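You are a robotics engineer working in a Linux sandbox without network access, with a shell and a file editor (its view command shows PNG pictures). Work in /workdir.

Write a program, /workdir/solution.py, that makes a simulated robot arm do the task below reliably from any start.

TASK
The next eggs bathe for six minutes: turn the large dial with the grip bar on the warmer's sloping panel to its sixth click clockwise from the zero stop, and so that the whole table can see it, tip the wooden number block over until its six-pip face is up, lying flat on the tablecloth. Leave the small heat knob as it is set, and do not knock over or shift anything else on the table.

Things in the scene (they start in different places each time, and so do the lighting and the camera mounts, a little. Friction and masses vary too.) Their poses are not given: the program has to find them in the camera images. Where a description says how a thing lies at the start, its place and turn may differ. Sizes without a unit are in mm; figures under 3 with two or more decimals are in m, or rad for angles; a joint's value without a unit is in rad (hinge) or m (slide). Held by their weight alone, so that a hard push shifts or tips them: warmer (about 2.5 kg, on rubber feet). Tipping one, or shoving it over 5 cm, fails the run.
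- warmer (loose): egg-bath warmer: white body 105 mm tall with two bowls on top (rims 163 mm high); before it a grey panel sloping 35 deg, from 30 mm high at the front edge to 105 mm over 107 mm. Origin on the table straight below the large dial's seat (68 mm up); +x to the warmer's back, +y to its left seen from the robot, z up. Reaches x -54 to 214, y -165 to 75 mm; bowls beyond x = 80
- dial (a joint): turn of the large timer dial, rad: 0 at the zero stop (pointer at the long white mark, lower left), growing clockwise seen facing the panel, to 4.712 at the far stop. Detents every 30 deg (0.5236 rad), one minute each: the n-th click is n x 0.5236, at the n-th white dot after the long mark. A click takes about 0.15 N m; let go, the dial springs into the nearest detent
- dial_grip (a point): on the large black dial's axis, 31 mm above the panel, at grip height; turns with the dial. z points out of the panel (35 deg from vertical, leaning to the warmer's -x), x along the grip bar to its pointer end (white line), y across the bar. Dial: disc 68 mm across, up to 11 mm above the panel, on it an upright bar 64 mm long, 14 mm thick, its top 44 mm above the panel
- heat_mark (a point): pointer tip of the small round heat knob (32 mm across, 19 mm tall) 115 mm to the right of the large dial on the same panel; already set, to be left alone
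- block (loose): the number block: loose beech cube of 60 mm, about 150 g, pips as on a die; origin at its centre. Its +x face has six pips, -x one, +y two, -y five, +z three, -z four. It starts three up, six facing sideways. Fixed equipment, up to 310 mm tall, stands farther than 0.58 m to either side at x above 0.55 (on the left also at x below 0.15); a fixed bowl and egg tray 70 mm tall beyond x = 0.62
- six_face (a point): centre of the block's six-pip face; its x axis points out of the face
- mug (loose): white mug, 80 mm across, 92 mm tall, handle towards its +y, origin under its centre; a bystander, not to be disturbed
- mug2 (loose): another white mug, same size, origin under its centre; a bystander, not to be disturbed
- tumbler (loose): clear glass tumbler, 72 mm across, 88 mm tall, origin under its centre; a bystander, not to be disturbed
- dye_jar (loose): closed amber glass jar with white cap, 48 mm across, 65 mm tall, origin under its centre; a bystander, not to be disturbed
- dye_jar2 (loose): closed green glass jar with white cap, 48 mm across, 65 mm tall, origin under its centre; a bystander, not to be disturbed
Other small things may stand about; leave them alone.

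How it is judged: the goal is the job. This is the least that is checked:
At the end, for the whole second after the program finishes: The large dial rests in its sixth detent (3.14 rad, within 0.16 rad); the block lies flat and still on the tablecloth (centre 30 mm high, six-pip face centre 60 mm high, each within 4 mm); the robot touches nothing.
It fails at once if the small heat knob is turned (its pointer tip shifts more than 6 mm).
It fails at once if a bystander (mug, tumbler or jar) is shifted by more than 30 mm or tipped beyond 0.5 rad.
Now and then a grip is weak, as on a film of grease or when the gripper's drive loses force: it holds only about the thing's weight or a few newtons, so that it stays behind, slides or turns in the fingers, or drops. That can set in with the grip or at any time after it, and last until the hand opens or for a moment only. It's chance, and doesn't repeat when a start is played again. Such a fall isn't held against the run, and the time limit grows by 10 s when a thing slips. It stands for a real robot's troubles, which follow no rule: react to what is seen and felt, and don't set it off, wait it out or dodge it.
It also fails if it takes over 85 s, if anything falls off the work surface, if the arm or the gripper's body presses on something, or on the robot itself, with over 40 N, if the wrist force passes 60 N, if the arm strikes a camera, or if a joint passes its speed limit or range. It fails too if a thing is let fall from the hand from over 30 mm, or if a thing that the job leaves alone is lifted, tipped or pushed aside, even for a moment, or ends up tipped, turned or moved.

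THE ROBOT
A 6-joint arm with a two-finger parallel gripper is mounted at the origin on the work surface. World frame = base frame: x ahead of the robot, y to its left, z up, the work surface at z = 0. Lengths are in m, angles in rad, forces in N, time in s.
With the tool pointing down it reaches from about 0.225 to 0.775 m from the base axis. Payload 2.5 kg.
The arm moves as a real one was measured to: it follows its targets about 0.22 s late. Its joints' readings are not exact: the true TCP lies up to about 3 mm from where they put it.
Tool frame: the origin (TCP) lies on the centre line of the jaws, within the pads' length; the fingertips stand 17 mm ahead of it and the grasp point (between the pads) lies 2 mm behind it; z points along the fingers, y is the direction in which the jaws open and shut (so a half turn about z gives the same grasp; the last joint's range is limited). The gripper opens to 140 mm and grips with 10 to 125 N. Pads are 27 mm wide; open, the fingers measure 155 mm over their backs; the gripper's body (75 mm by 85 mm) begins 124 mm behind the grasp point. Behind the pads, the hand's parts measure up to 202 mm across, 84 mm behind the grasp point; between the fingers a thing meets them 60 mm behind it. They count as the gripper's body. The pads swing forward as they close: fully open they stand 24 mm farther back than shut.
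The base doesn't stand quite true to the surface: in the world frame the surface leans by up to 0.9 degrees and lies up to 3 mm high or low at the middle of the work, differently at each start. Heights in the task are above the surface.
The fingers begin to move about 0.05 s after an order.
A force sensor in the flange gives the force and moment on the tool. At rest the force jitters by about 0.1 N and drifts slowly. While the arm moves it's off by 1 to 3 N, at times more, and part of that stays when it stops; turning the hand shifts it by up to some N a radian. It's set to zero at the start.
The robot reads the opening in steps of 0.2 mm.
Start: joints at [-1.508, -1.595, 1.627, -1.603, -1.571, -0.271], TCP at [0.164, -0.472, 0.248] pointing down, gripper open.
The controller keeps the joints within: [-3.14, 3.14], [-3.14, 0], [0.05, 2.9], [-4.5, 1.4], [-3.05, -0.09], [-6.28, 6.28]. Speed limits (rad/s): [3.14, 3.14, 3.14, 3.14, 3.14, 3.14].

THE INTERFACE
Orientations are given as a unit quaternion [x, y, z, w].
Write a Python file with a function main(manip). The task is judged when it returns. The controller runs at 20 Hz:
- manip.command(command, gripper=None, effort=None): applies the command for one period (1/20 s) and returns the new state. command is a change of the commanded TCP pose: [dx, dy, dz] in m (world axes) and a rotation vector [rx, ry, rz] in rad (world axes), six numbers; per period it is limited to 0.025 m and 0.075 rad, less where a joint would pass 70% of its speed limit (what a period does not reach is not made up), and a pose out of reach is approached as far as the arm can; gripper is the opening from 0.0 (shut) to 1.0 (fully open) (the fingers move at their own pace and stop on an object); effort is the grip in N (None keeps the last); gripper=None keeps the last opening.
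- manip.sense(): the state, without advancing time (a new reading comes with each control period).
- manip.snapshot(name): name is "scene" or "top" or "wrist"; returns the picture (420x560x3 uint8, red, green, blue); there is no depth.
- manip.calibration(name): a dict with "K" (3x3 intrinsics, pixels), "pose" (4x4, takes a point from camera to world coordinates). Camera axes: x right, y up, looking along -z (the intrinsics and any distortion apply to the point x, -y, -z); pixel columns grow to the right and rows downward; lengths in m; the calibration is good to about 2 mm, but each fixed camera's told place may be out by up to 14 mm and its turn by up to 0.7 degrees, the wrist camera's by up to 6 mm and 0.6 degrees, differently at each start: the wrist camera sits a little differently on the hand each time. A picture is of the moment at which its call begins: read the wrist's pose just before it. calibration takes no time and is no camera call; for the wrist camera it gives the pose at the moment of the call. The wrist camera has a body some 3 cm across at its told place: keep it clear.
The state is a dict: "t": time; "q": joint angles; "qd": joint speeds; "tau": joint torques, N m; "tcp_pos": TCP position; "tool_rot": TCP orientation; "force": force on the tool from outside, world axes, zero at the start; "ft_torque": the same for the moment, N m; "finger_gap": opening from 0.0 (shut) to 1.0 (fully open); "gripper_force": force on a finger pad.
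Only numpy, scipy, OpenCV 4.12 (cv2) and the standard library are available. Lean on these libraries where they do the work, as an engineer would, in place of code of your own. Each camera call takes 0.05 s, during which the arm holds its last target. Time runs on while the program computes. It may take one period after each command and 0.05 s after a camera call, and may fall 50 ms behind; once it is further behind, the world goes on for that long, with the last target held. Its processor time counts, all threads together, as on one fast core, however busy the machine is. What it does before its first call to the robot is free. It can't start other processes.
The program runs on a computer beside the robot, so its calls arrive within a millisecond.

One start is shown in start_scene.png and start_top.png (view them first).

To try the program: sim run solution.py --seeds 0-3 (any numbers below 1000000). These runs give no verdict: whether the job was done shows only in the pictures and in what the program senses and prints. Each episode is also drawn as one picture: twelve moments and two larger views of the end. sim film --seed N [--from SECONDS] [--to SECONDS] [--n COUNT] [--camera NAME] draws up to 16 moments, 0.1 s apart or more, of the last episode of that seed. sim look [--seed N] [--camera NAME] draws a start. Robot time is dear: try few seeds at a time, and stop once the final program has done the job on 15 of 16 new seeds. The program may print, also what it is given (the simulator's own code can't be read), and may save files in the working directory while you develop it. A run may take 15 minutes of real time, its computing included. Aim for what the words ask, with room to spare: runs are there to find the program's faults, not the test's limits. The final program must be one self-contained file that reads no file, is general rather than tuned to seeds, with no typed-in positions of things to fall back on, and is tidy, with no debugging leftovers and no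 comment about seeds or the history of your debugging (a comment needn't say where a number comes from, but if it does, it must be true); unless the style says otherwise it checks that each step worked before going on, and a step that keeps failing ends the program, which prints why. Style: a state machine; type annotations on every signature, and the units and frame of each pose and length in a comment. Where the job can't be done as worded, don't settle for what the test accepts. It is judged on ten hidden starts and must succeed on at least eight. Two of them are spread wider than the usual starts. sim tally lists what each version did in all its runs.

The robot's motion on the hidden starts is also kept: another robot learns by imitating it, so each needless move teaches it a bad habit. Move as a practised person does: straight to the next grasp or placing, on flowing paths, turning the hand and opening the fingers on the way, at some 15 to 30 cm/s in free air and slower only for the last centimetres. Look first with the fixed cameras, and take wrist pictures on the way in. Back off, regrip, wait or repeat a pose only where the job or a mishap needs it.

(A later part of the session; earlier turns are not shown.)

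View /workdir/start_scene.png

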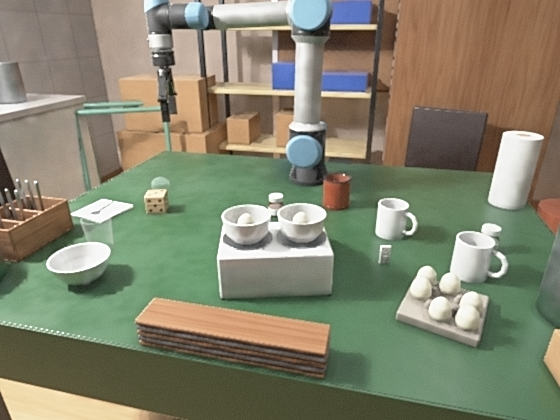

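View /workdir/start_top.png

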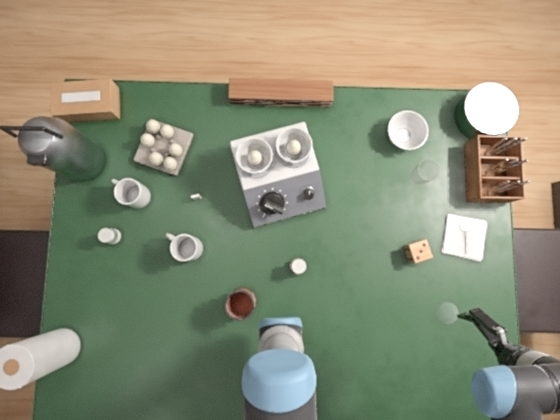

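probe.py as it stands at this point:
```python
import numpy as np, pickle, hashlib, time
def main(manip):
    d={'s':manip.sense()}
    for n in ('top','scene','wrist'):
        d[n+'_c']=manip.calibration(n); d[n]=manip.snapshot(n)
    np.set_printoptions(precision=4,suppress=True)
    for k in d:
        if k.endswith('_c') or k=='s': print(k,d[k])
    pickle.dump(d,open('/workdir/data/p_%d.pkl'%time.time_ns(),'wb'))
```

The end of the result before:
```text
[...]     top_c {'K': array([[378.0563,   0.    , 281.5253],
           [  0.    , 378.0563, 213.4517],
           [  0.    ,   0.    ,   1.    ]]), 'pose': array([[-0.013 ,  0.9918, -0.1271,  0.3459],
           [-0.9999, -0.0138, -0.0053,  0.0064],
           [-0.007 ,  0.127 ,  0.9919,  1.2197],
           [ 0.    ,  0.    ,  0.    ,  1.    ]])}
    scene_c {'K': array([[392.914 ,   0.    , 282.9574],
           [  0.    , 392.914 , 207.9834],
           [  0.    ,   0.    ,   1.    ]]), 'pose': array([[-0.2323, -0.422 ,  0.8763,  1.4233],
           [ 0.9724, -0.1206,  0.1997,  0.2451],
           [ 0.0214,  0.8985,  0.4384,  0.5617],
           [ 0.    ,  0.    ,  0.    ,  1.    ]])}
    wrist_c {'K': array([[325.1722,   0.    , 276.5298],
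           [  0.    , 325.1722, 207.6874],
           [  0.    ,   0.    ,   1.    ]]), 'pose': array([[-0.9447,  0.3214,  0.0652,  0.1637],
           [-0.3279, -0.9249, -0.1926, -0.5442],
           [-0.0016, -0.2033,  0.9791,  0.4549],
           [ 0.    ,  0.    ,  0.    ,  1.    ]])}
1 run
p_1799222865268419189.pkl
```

```bash
cd /workdir; sed -i '/for k in d:/,+1d' probe.py; time sim run probe.py --seeds 1-23 | tail -3; ls data | wc -l; cat > ld.py <<'E'
import pickle,glob,numpy as np,cv2
np.set_printoptions(precision=4,suppress=True,linewidth=160)
D=[pickle.load(open(f,'rb')) for f in sorted(glob.glob('/workdir/data/p_*.pkl'))]
def mont(ims,n,fn='/workdir/m.png'):
    ims=list(ims)
    while len(ims)%n: ims.append(np.zeros_like(ims[0]))
    cv2.imwrite(fn,np.vstack([np.hstack(ims[i:i+n]) for i in range(0,len(ims),n)])[...,::-1])
E
python3 -c "
from ld import *
mont([d['top'][60:330,60:540] for d in D[8:24]],4)
mont([d['scene'][130:330,20:540] for d in D[:24]],3,'m2.png')
from scipy.spatial.transform import Rotation as R
for d in D[:6]:
    T=np.eye(4);T[:3,:3]=R.from_quat(d['s']['tool_rot']).as_matrix();T[:3,3]=d['s']['tcp_pos']
    print(np.linalg.inv(T)@d['wrist_c']['pose'],d['wrist_c']['K'][:2].ravel(),d['top_c']['pose'][:3,3],d['scene_c']['pose'][:3,3])
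"
```

View /workdir/m.png

View /workdir/m2.png

```text
seed 23: ran (1.45 s)
  peaks (forces smoothed over 0.04 s; joint_speed as a share of its limit): {'wrist_N': 0.04, 'joint_speed': 0.0}
23 run
24
[[ 0.0003  0.9791  0.2033  0.0678]
 [ 1.     -0.0006  0.0015  0.0237]
 [ 0.0016  0.2033 -0.9791 -0.2067]
 [ 0.      0.      0.      1.    ]] [325.1722   0.     276.5298   0.     325.1722 207.6874] [0.3459 0.0064 1.2197] [1.4233 0.2451 0.5617]
[[ 0.0003  0.9791  0.2033  0.0678]
 [ 1.     -0.0006  0.0015  0.0237]
 [ 0.0016  0.2033 -0.9791 -0.2067]
 [ 0.      0.      0.      1.    ]] [325.1722   0.     276.5298   0.     325.1722 207.6874] [0.3334 0.0303 1.2452] [1.4384 0.2568 0.5396]
[[ 0.0003  0.9791  0.2033  0.0678]
 [ 1.     -0.0006  0.0015  0.0237]
 [ 0.0016  0.2033 -0.9791 -0.2067]
 [ 0.      0.      0.      1.    ]] [325.1722   0.     276.5298   0.     325.1722 207.6874] [0.3302 0.0216 1.2408] [1.4336 0.2464 0.55  ]
[[ 0.0003  0.9791  0.2033  0.0678]
 [ 1.     -0.0006  0.0015  0.0237]
 [ 0.0016  0.2033 -0.9791 -0.2067]
 [ 0.      0.      0.      1.    ]] [325.1722   0.     276.5298   0.     325.1722 207.6874] [0.3335 0.0312 1.2336] [1.4356 0.2311 0.4992]
[[ 0.0003  0.9791  0.2033  0.0678]
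 [ 1.     -0.0006  0.0015  0.0237]
 [ 0.0016  0.2033 -0.9791 -0.2067]
 [ 0.      0.      0.      1.    ]] [325.1722   0.     276.5298   0.     325.1722 207.6874] [0.3318 0.0192 1.2361] [1.4432 0.2729 0.5375]
[[ 0.0003  0.9791  0.2033  0.0678]
 [ 1.     -0.0006  0.0015  0.0237]
 [ 0.0016  0.2033 -0.9791 -0.2067]
 [ 0.      0.      0.      1.    ]] [325.1722   0.     276.5298   0.     325.1722 207.6874] [0.3326 0.0236 1.221 ] [1.4334 0.2357 0.5416]

real	0m23.386s
user	0m0.023s
sys	0m0.012s
```

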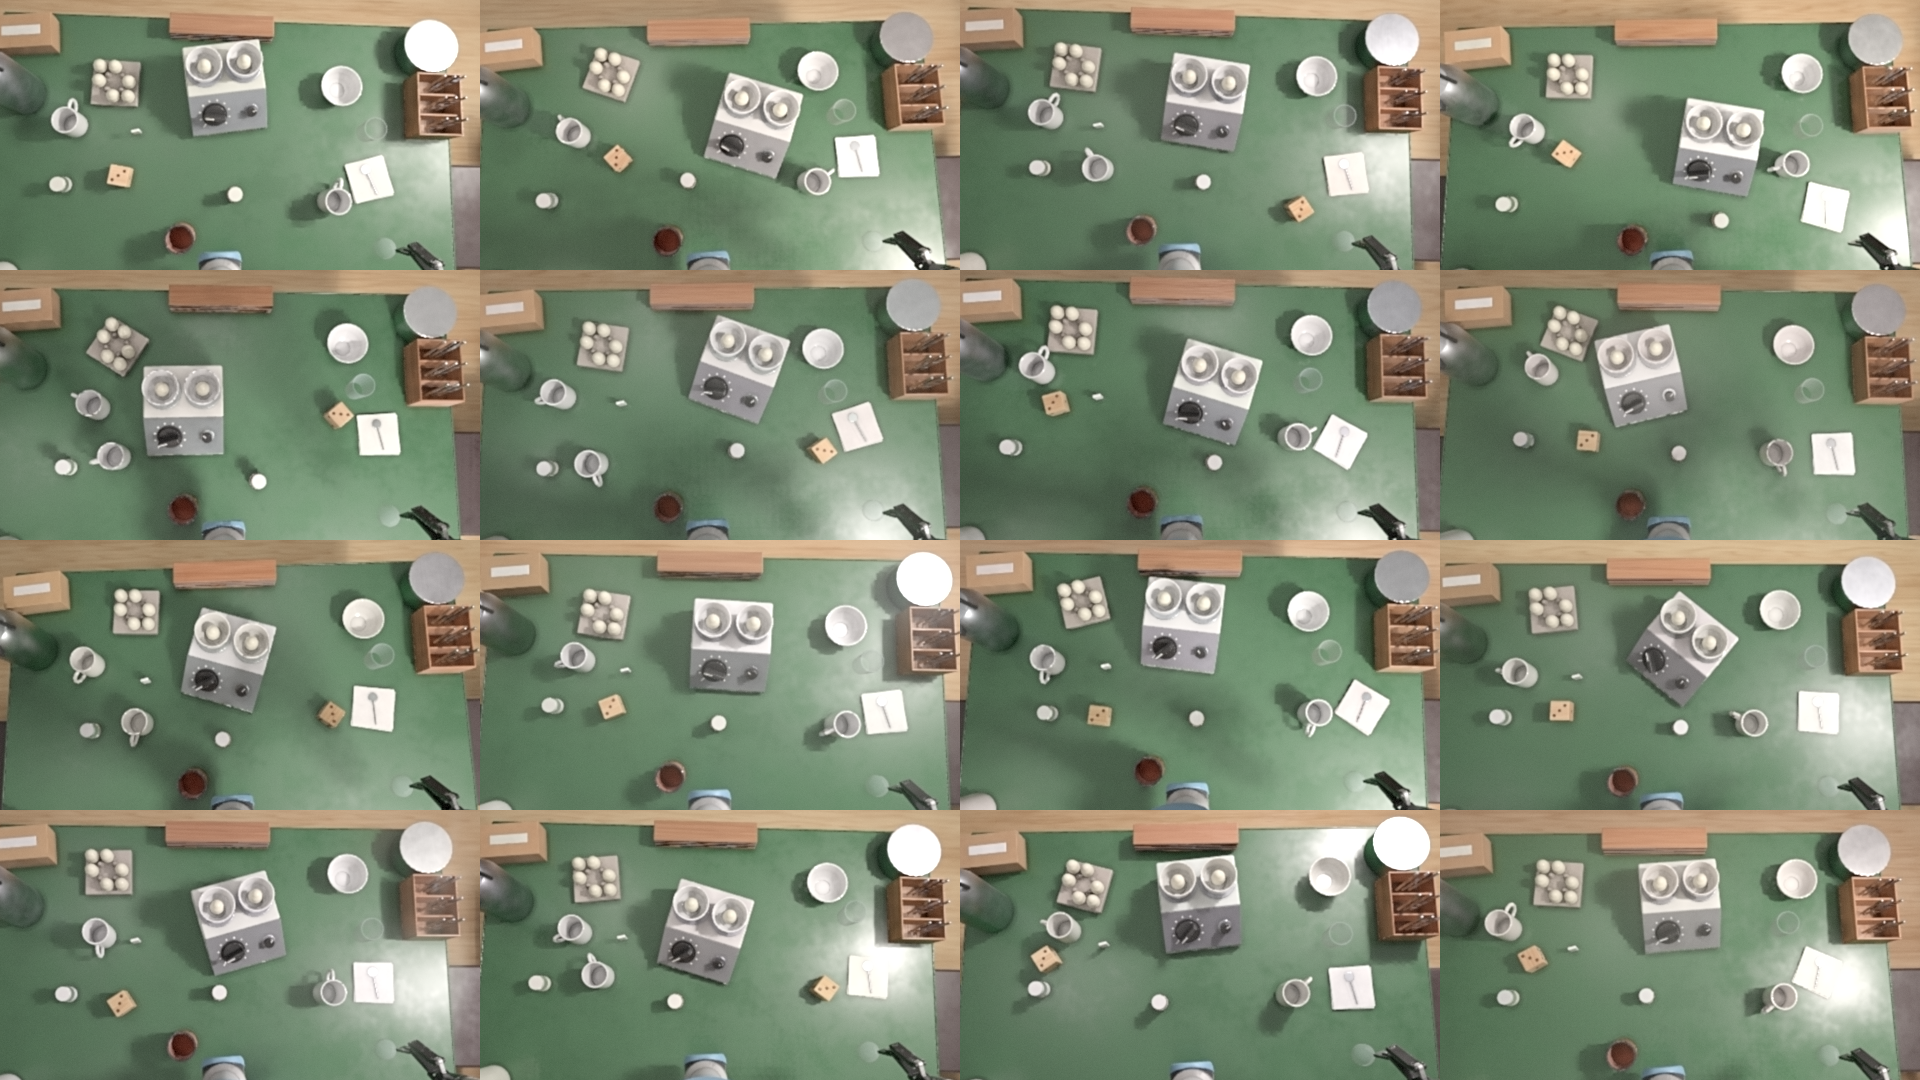

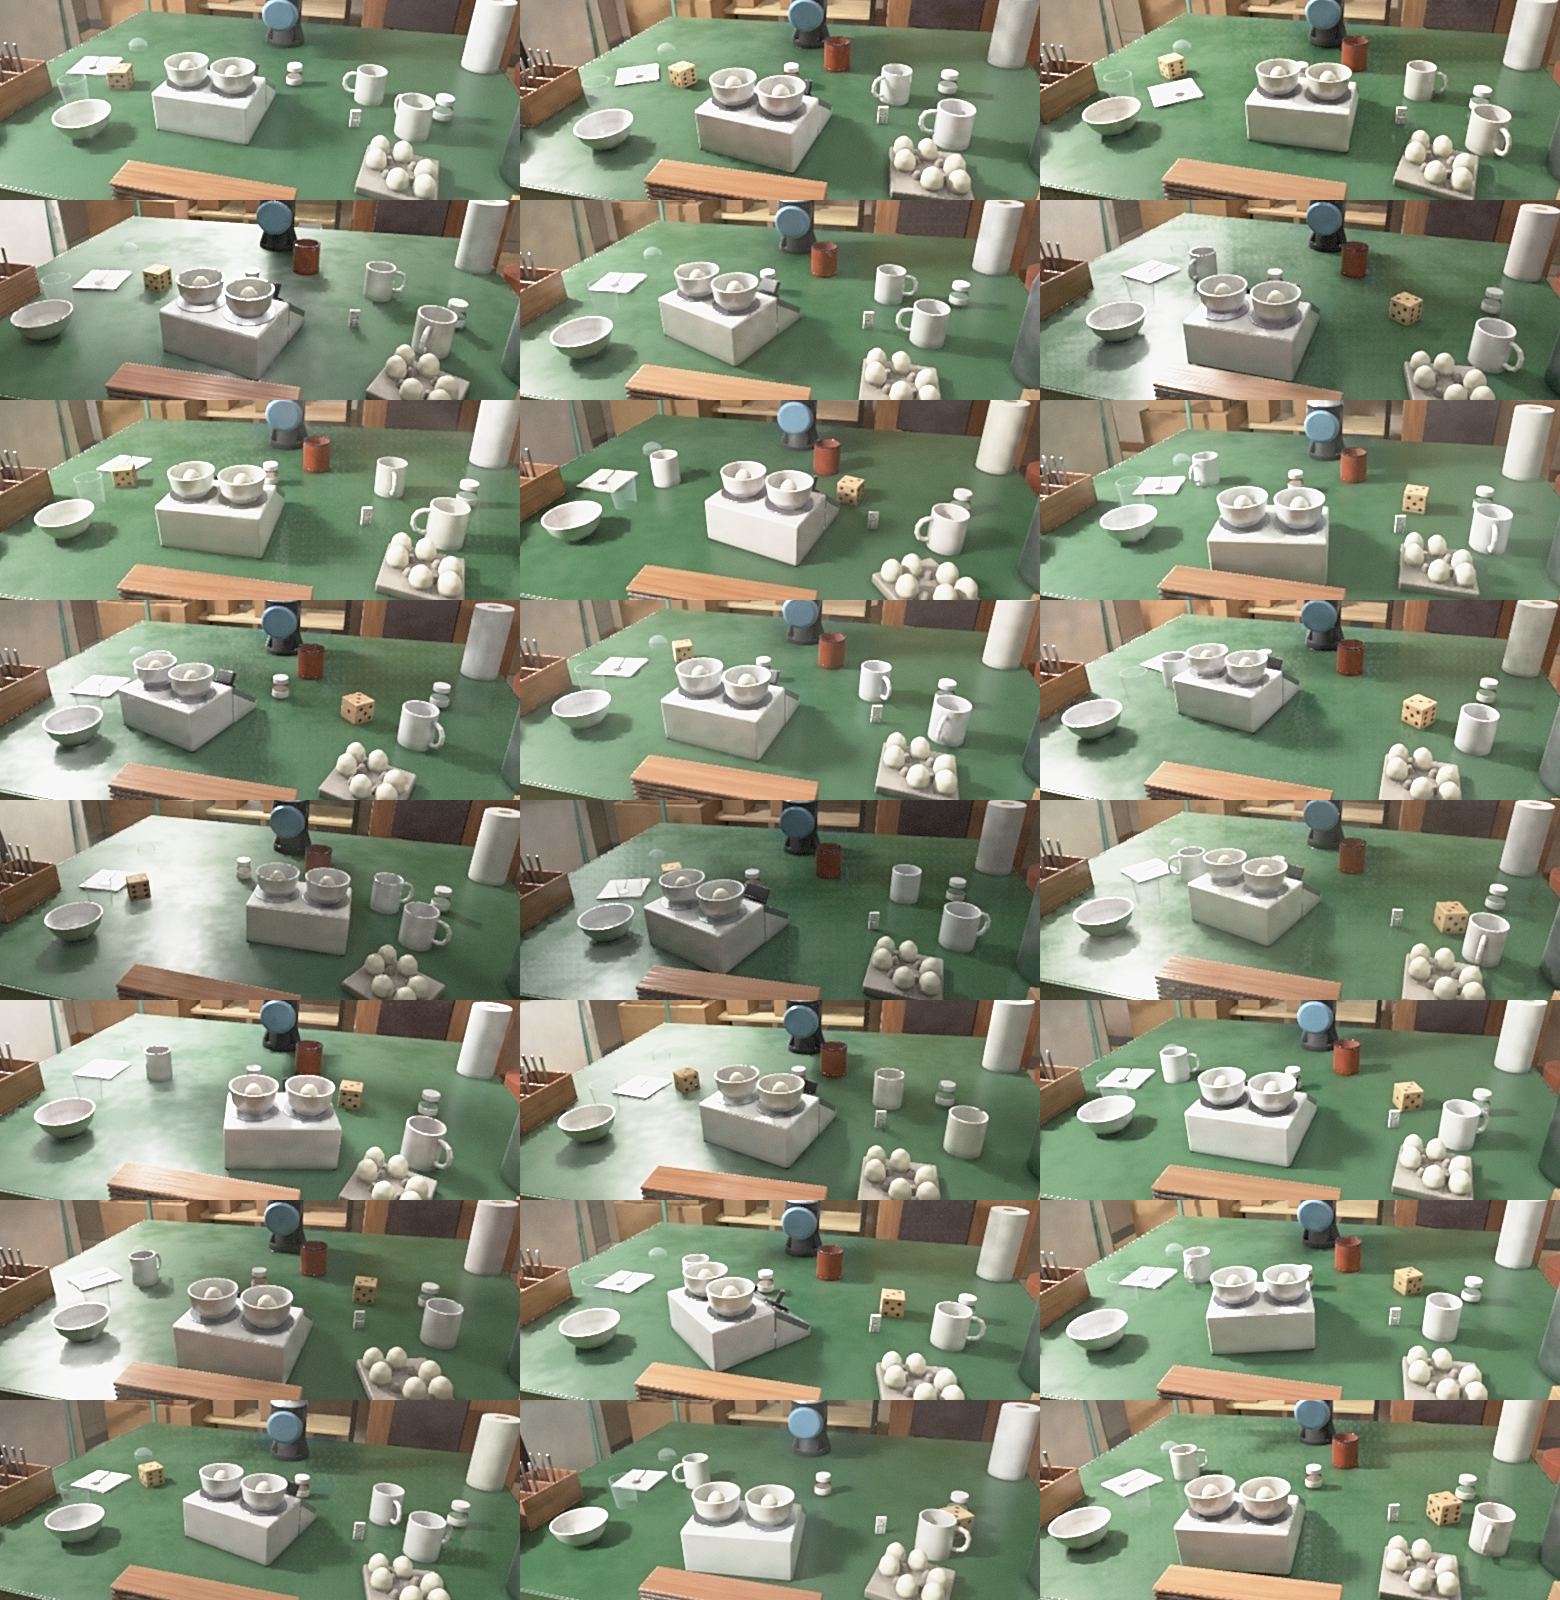

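```bash
cd /workdir; cat >> ld.py <<'E'
def proj(c,P):
    T=c['pose'];p=(np.asarray(P)-T[:3,3])@T[:3,:3];K=c['K']
    return np.stack([K[0,2]+K[0,0]*p[...,0]/-p[...,2],K[1,2]-K[1,1]*p[...,1]/-p[...,2]],-1)
def back(c,uv,z):
    T=c['pose'];K=c['K'];d=T[:3,:3]@np.array([(uv[0]-K[0,2])/K[0,0],-(uv[1]-K[1,2])/K[1,1],-1]);return T[:3,3]+d*(z-T[2,3])/d[2]
def crop(im,uv,r,s): 
    return cv2.resize(cv2.getRectSubPix(im,(2*r,2*r),(float(uv[0]),float(uv[1]))),None,fx=s,fy=s,interpolation=cv2.INTER_CUBIC)
E
cat > a.py <<'E'
from ld import *
o=[];w=[]
for i,d in enumerate(D):
    h=cv2.cvtColor(d['top'],cv2.COLOR_RGB2HSV)
    m=((h[...,0]>8)&(h[...,0]<26)&(h[...,1]>50)&(h[...,2]>100)).astype(np.uint8)
    m[:150]=0;m[300:]=0;m[:,:90]=0;m[:,460:]=0
    n,l,s,c=cv2.connectedComponentsWithStats(m);k=1+np.argmax(s[1:,4])
    P=back(d['top_c'],c[k],.045)
    o+= [crop(d['top'],c[k],24,5),crop(d['scene'],proj(d['scene_c'],P-[0,0,.015]),24,5)]
    m=(cv2.blur(h[...,2],(15,15))).astype(float);m[:150]=255;m[250:]=255;m[:,:200]=255;m[:,370:]=255
    m+=cv2.blur(h[...,1],(15,15))
    y,x=np.unravel_index(m.argmin(),m.shape); w.append(crop(d['top'],(x+15,y-15),55,3))
    print(i,P,back(d['top_c'],(x,y),.08))
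mont(o,8);mont(w,6,'m2.png')
E
python3 a.py
```

View /workdir/m.png

View /workdir/m2.png

```text
0 [ 0.4973 -0.4068  0.045 ] [ 0.4961 -0.0073  0.08  ]
1 [ 0.4474 -0.3276  0.045 ] [0.6017 0.0723 0.08  ]
2 [ 0.4105 -0.4443  0.045 ] [0.5046 0.0855 0.08  ]
3 [ 0.4374 -0.267   0.045 ] [0.5817 0.1052 0.08  ]
4 [ 0.3827 -0.2649  0.045 ] [0.5541 0.0183 0.08  ]
5 [0.4822 0.2959 0.045 ] [0.6041 0.0023 0.08  ]
6 [ 0.4423 -0.4372  0.045 ] [0.5245 0.0078 0.08  ]
7 [0.4102 0.2142 0.045 ] [0.53   0.0944 0.08  ]
8 [0.4131 0.318  0.045 ] [0.6211 0.0344 0.08  ]
9 [0.4989 0.292  0.045 ] [ 0.5354 -0.0683  0.08  ]
10 [ 0.3018 -0.3634  0.045 ] [ 0.5658 -0.0003  0.08  ]
11 [0.4792 0.3419 0.045 ] [ 0.4305 -0.0709  0.08  ]
12 [ 0.5171 -0.3485  0.045 ] [0.4511 0.1887 0.08  ]
13 [ 0.4065 -0.3481  0.045 ] [ 0.6157 -0.0085  0.08  ]
14 [0.5207 0.4259 0.045 ] [0.5086 0.0097 0.08  ]
15 [0.4207 0.2755 0.045 ] [0.546  0.1375 0.08  ]
16 [ 0.4204 -0.3185  0.045 ] [0.5426 0.0821 0.08  ]
17 [0.4215 0.3313 0.045 ] [0.5485 0.0178 0.08  ]
18 [0.3961 0.2998 0.045 ] [0.617  0.1042 0.08  ]
19 [0.4497 0.3382 0.045 ] [0.6092 0.0375 0.08  ]
20 [0.3495 0.3111 0.045 ] [ 0.517  -0.0379  0.08  ]
21 [ 0.3975 -0.3833  0.045 ] [0.5123 0.0788 0.08  ]
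22 [0.5052 0.4576 0.045 ] [0.5818 0.0244 0.08  ]
23 [0.5349 0.4223 0.045 ] [0.6157 0.0025 0.08  ]
```

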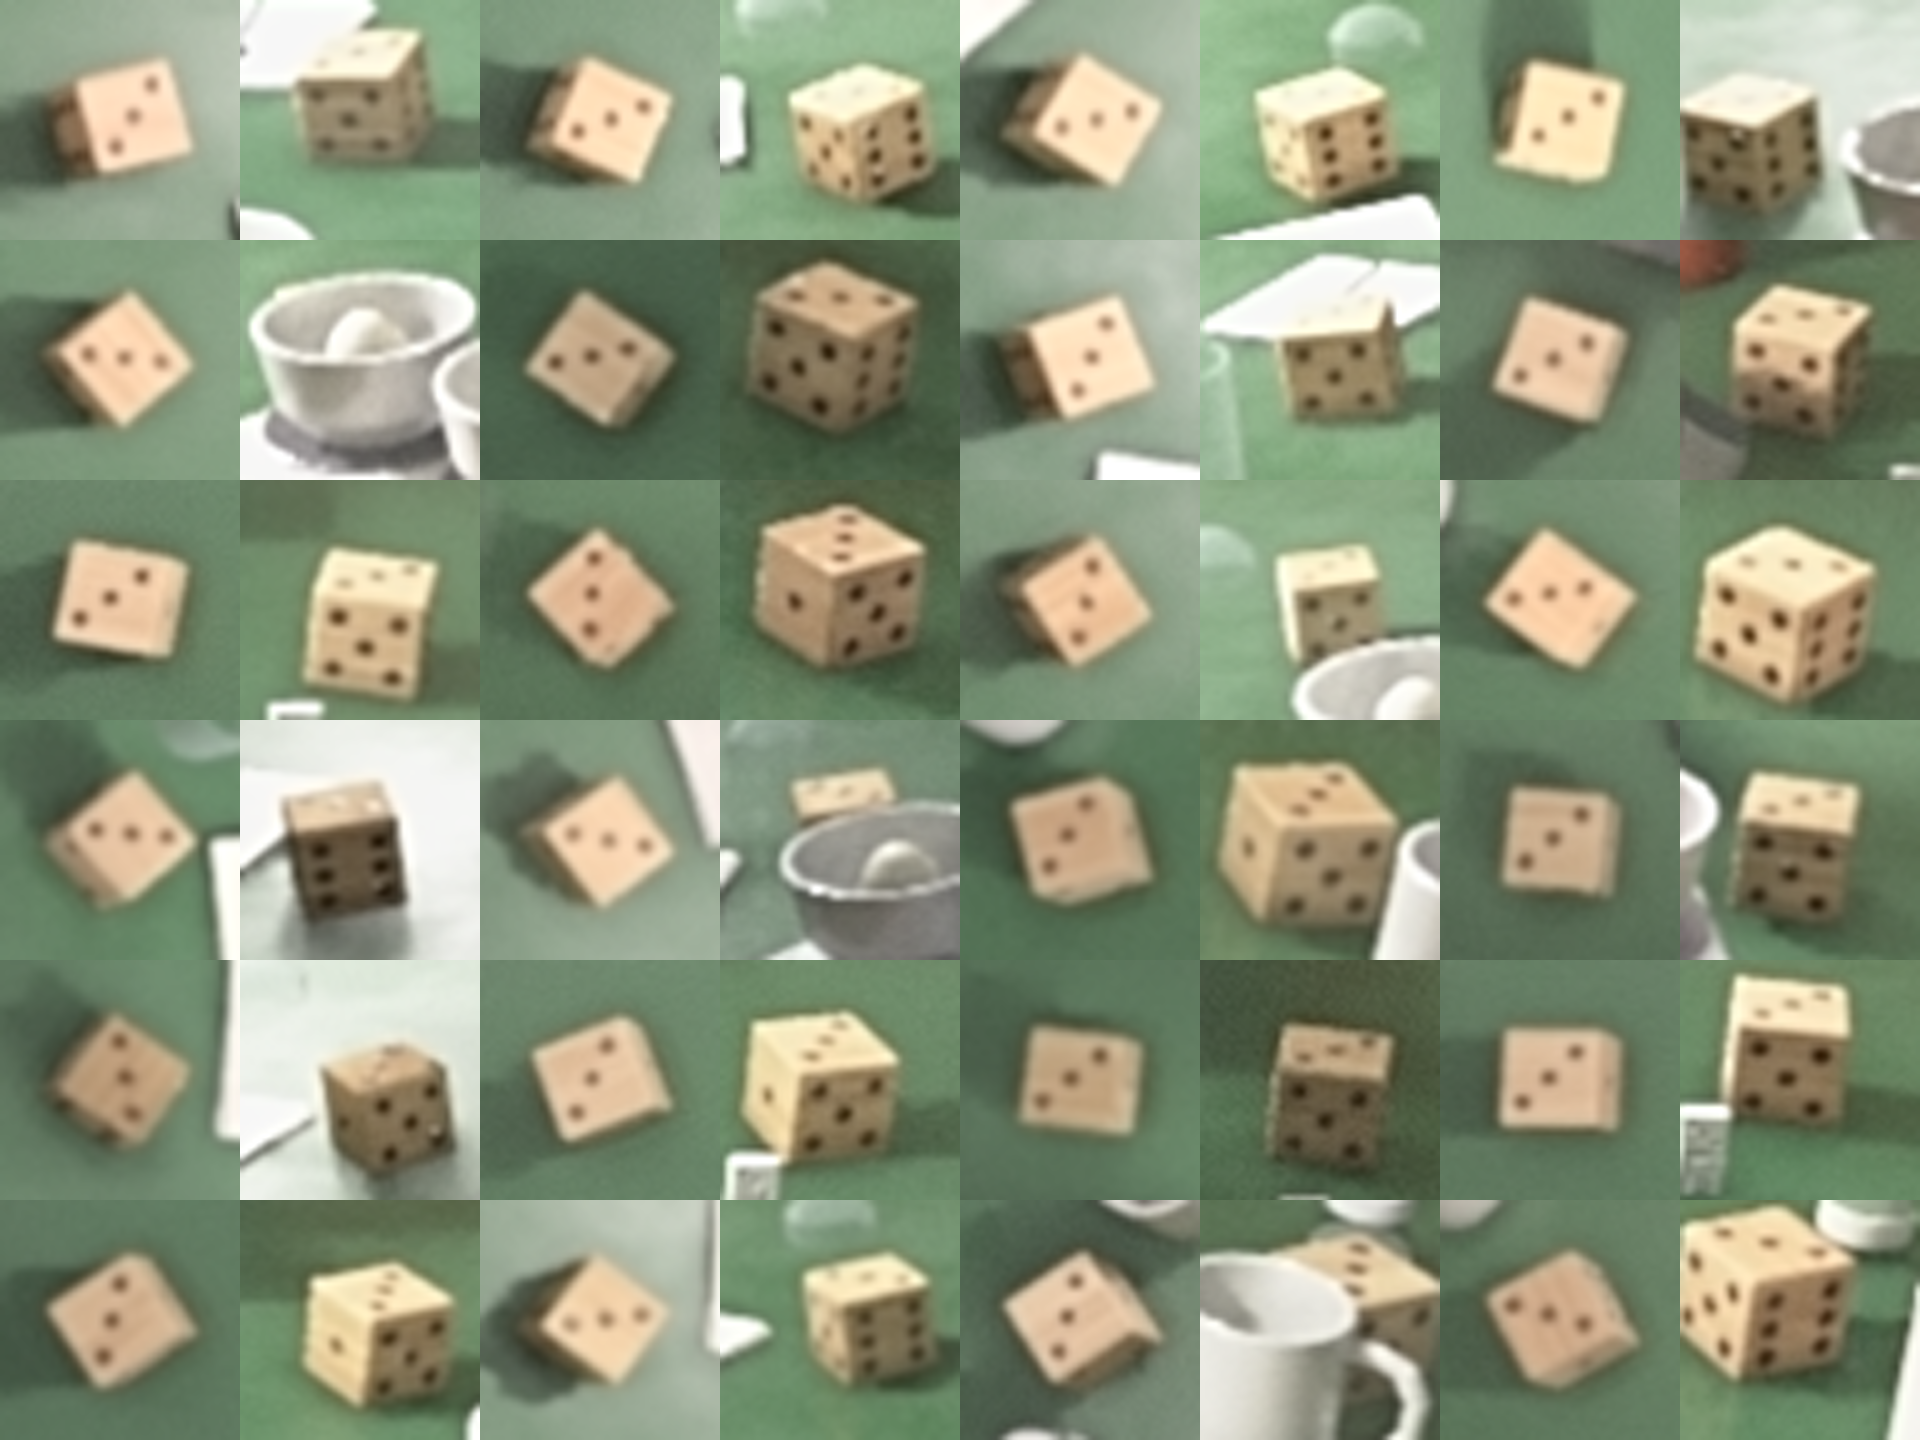

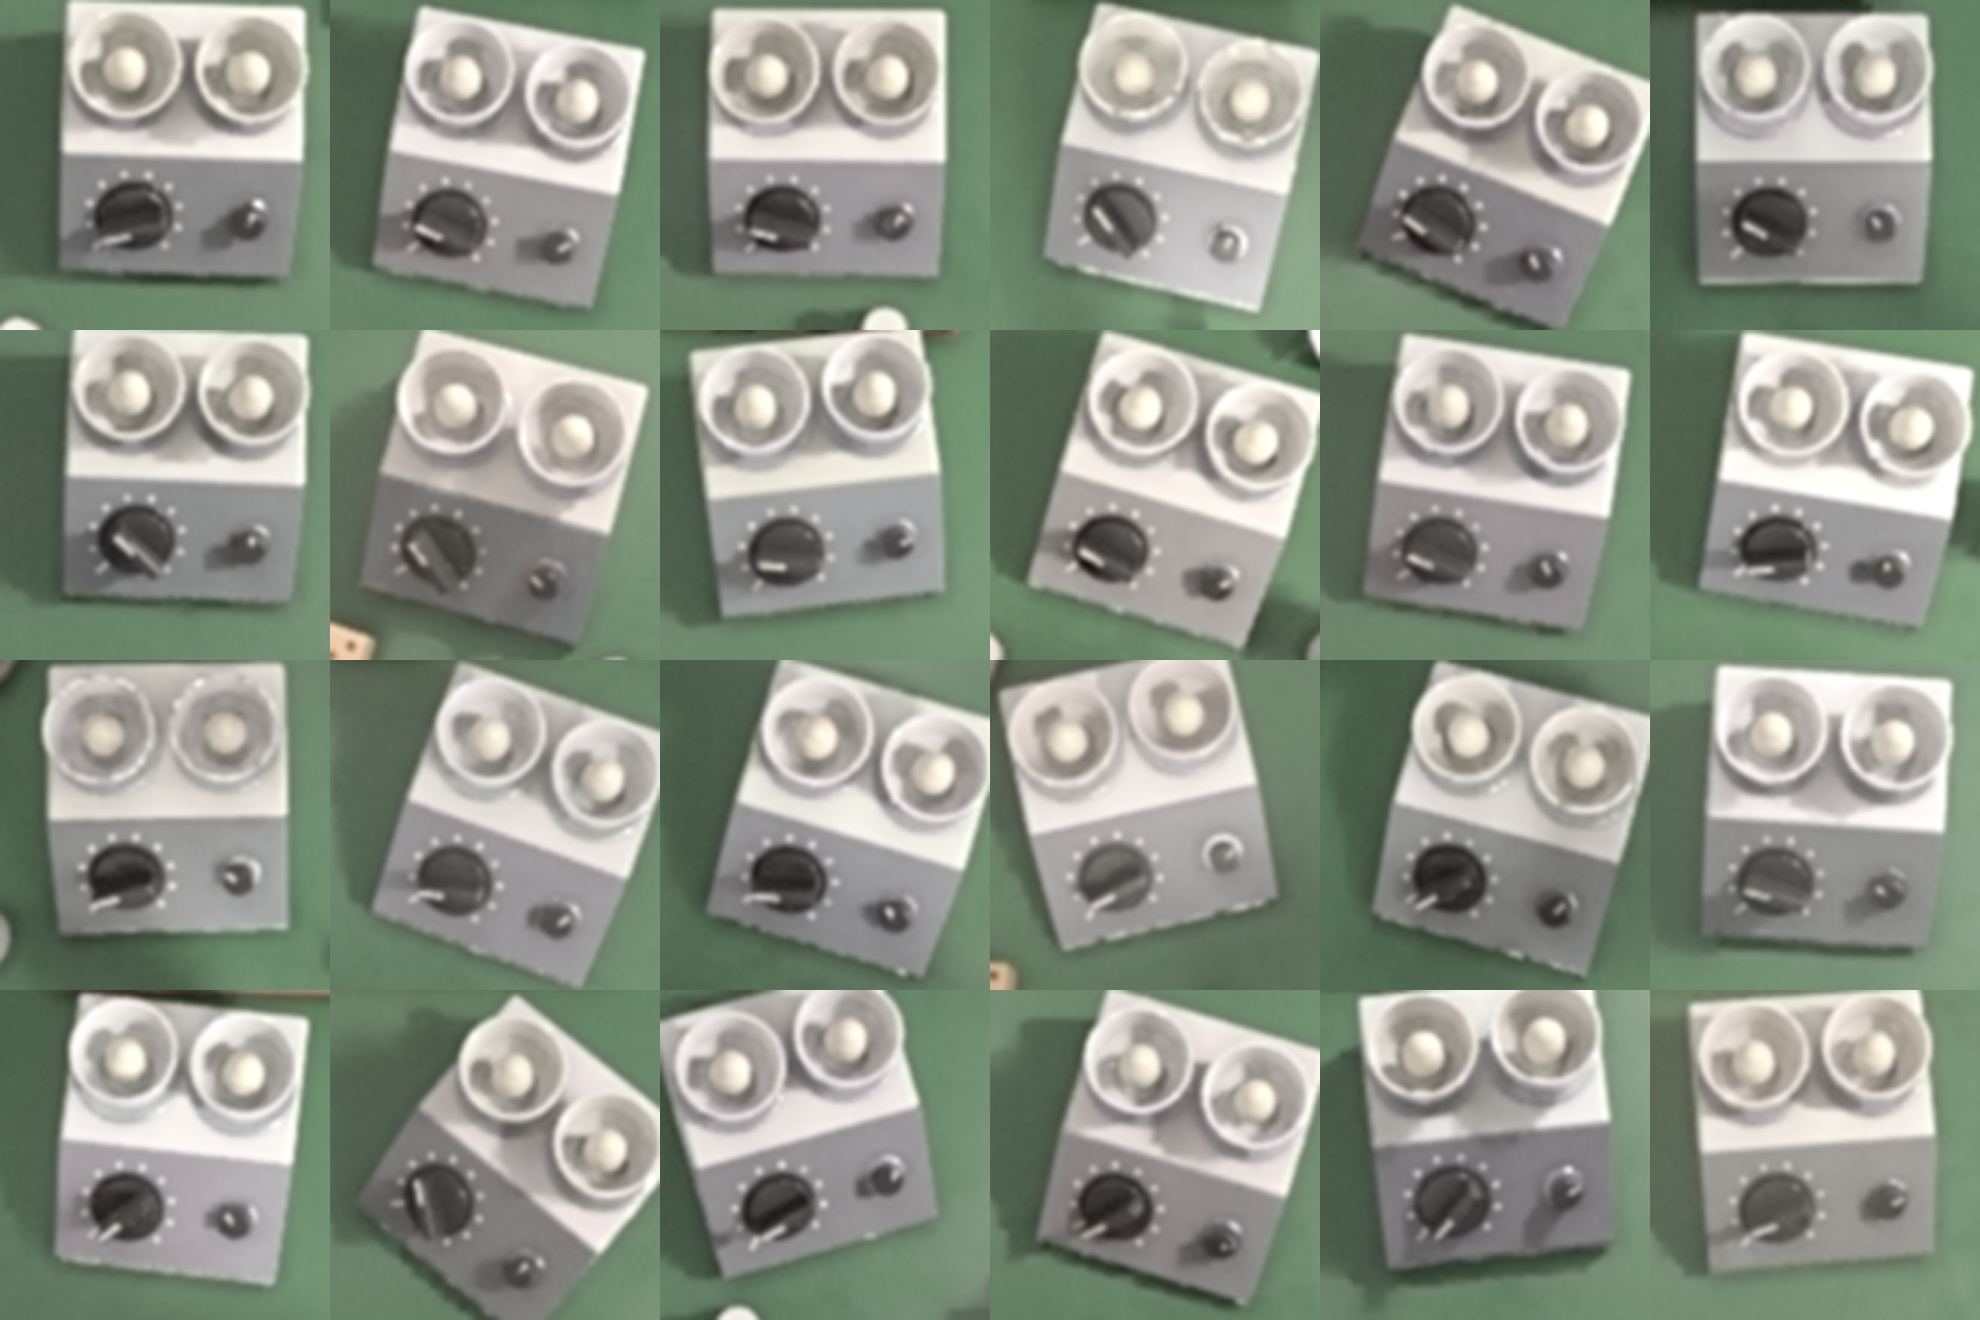

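```bash
cd /workdir; python3 -c "
from ld import *
mont([cv2.resize(d['wrist'][200:330,60:440],None,fx=2.5,fy=2.5,interpolation=cv2.INTER_CUBIC) for d in D[:24:2]],2)
mont([crop(d['top'],proj(d['top_c'],[.55,-.43,.05]),60,2.6) for d in D],6,'m2.png')
d=D[0]
from scipy.spatial.transform import Rotation as R
for z in (.017,-.007):
  print(proj(d['wrist_c'],R.from_quat(d['s']['tool_rot']).apply([[.0135,-.07,z],[.0135,.07,z],[-.0135,-.07,z],[-.0135,.07,z]])+d['s']['tcp_pos']))
"
```

View /workdir/m.png

View /workdir/m2.png

```text
[[144.6829 218.4074]
 [342.5336 218.5398]
 [147.7434 254.6359]
 [340.9838 254.7985]]
[[129.6295 227.3038]
 [349.9843 227.4606]
 [133.4185 267.3149]
 [348.0697 267.5085]]
```

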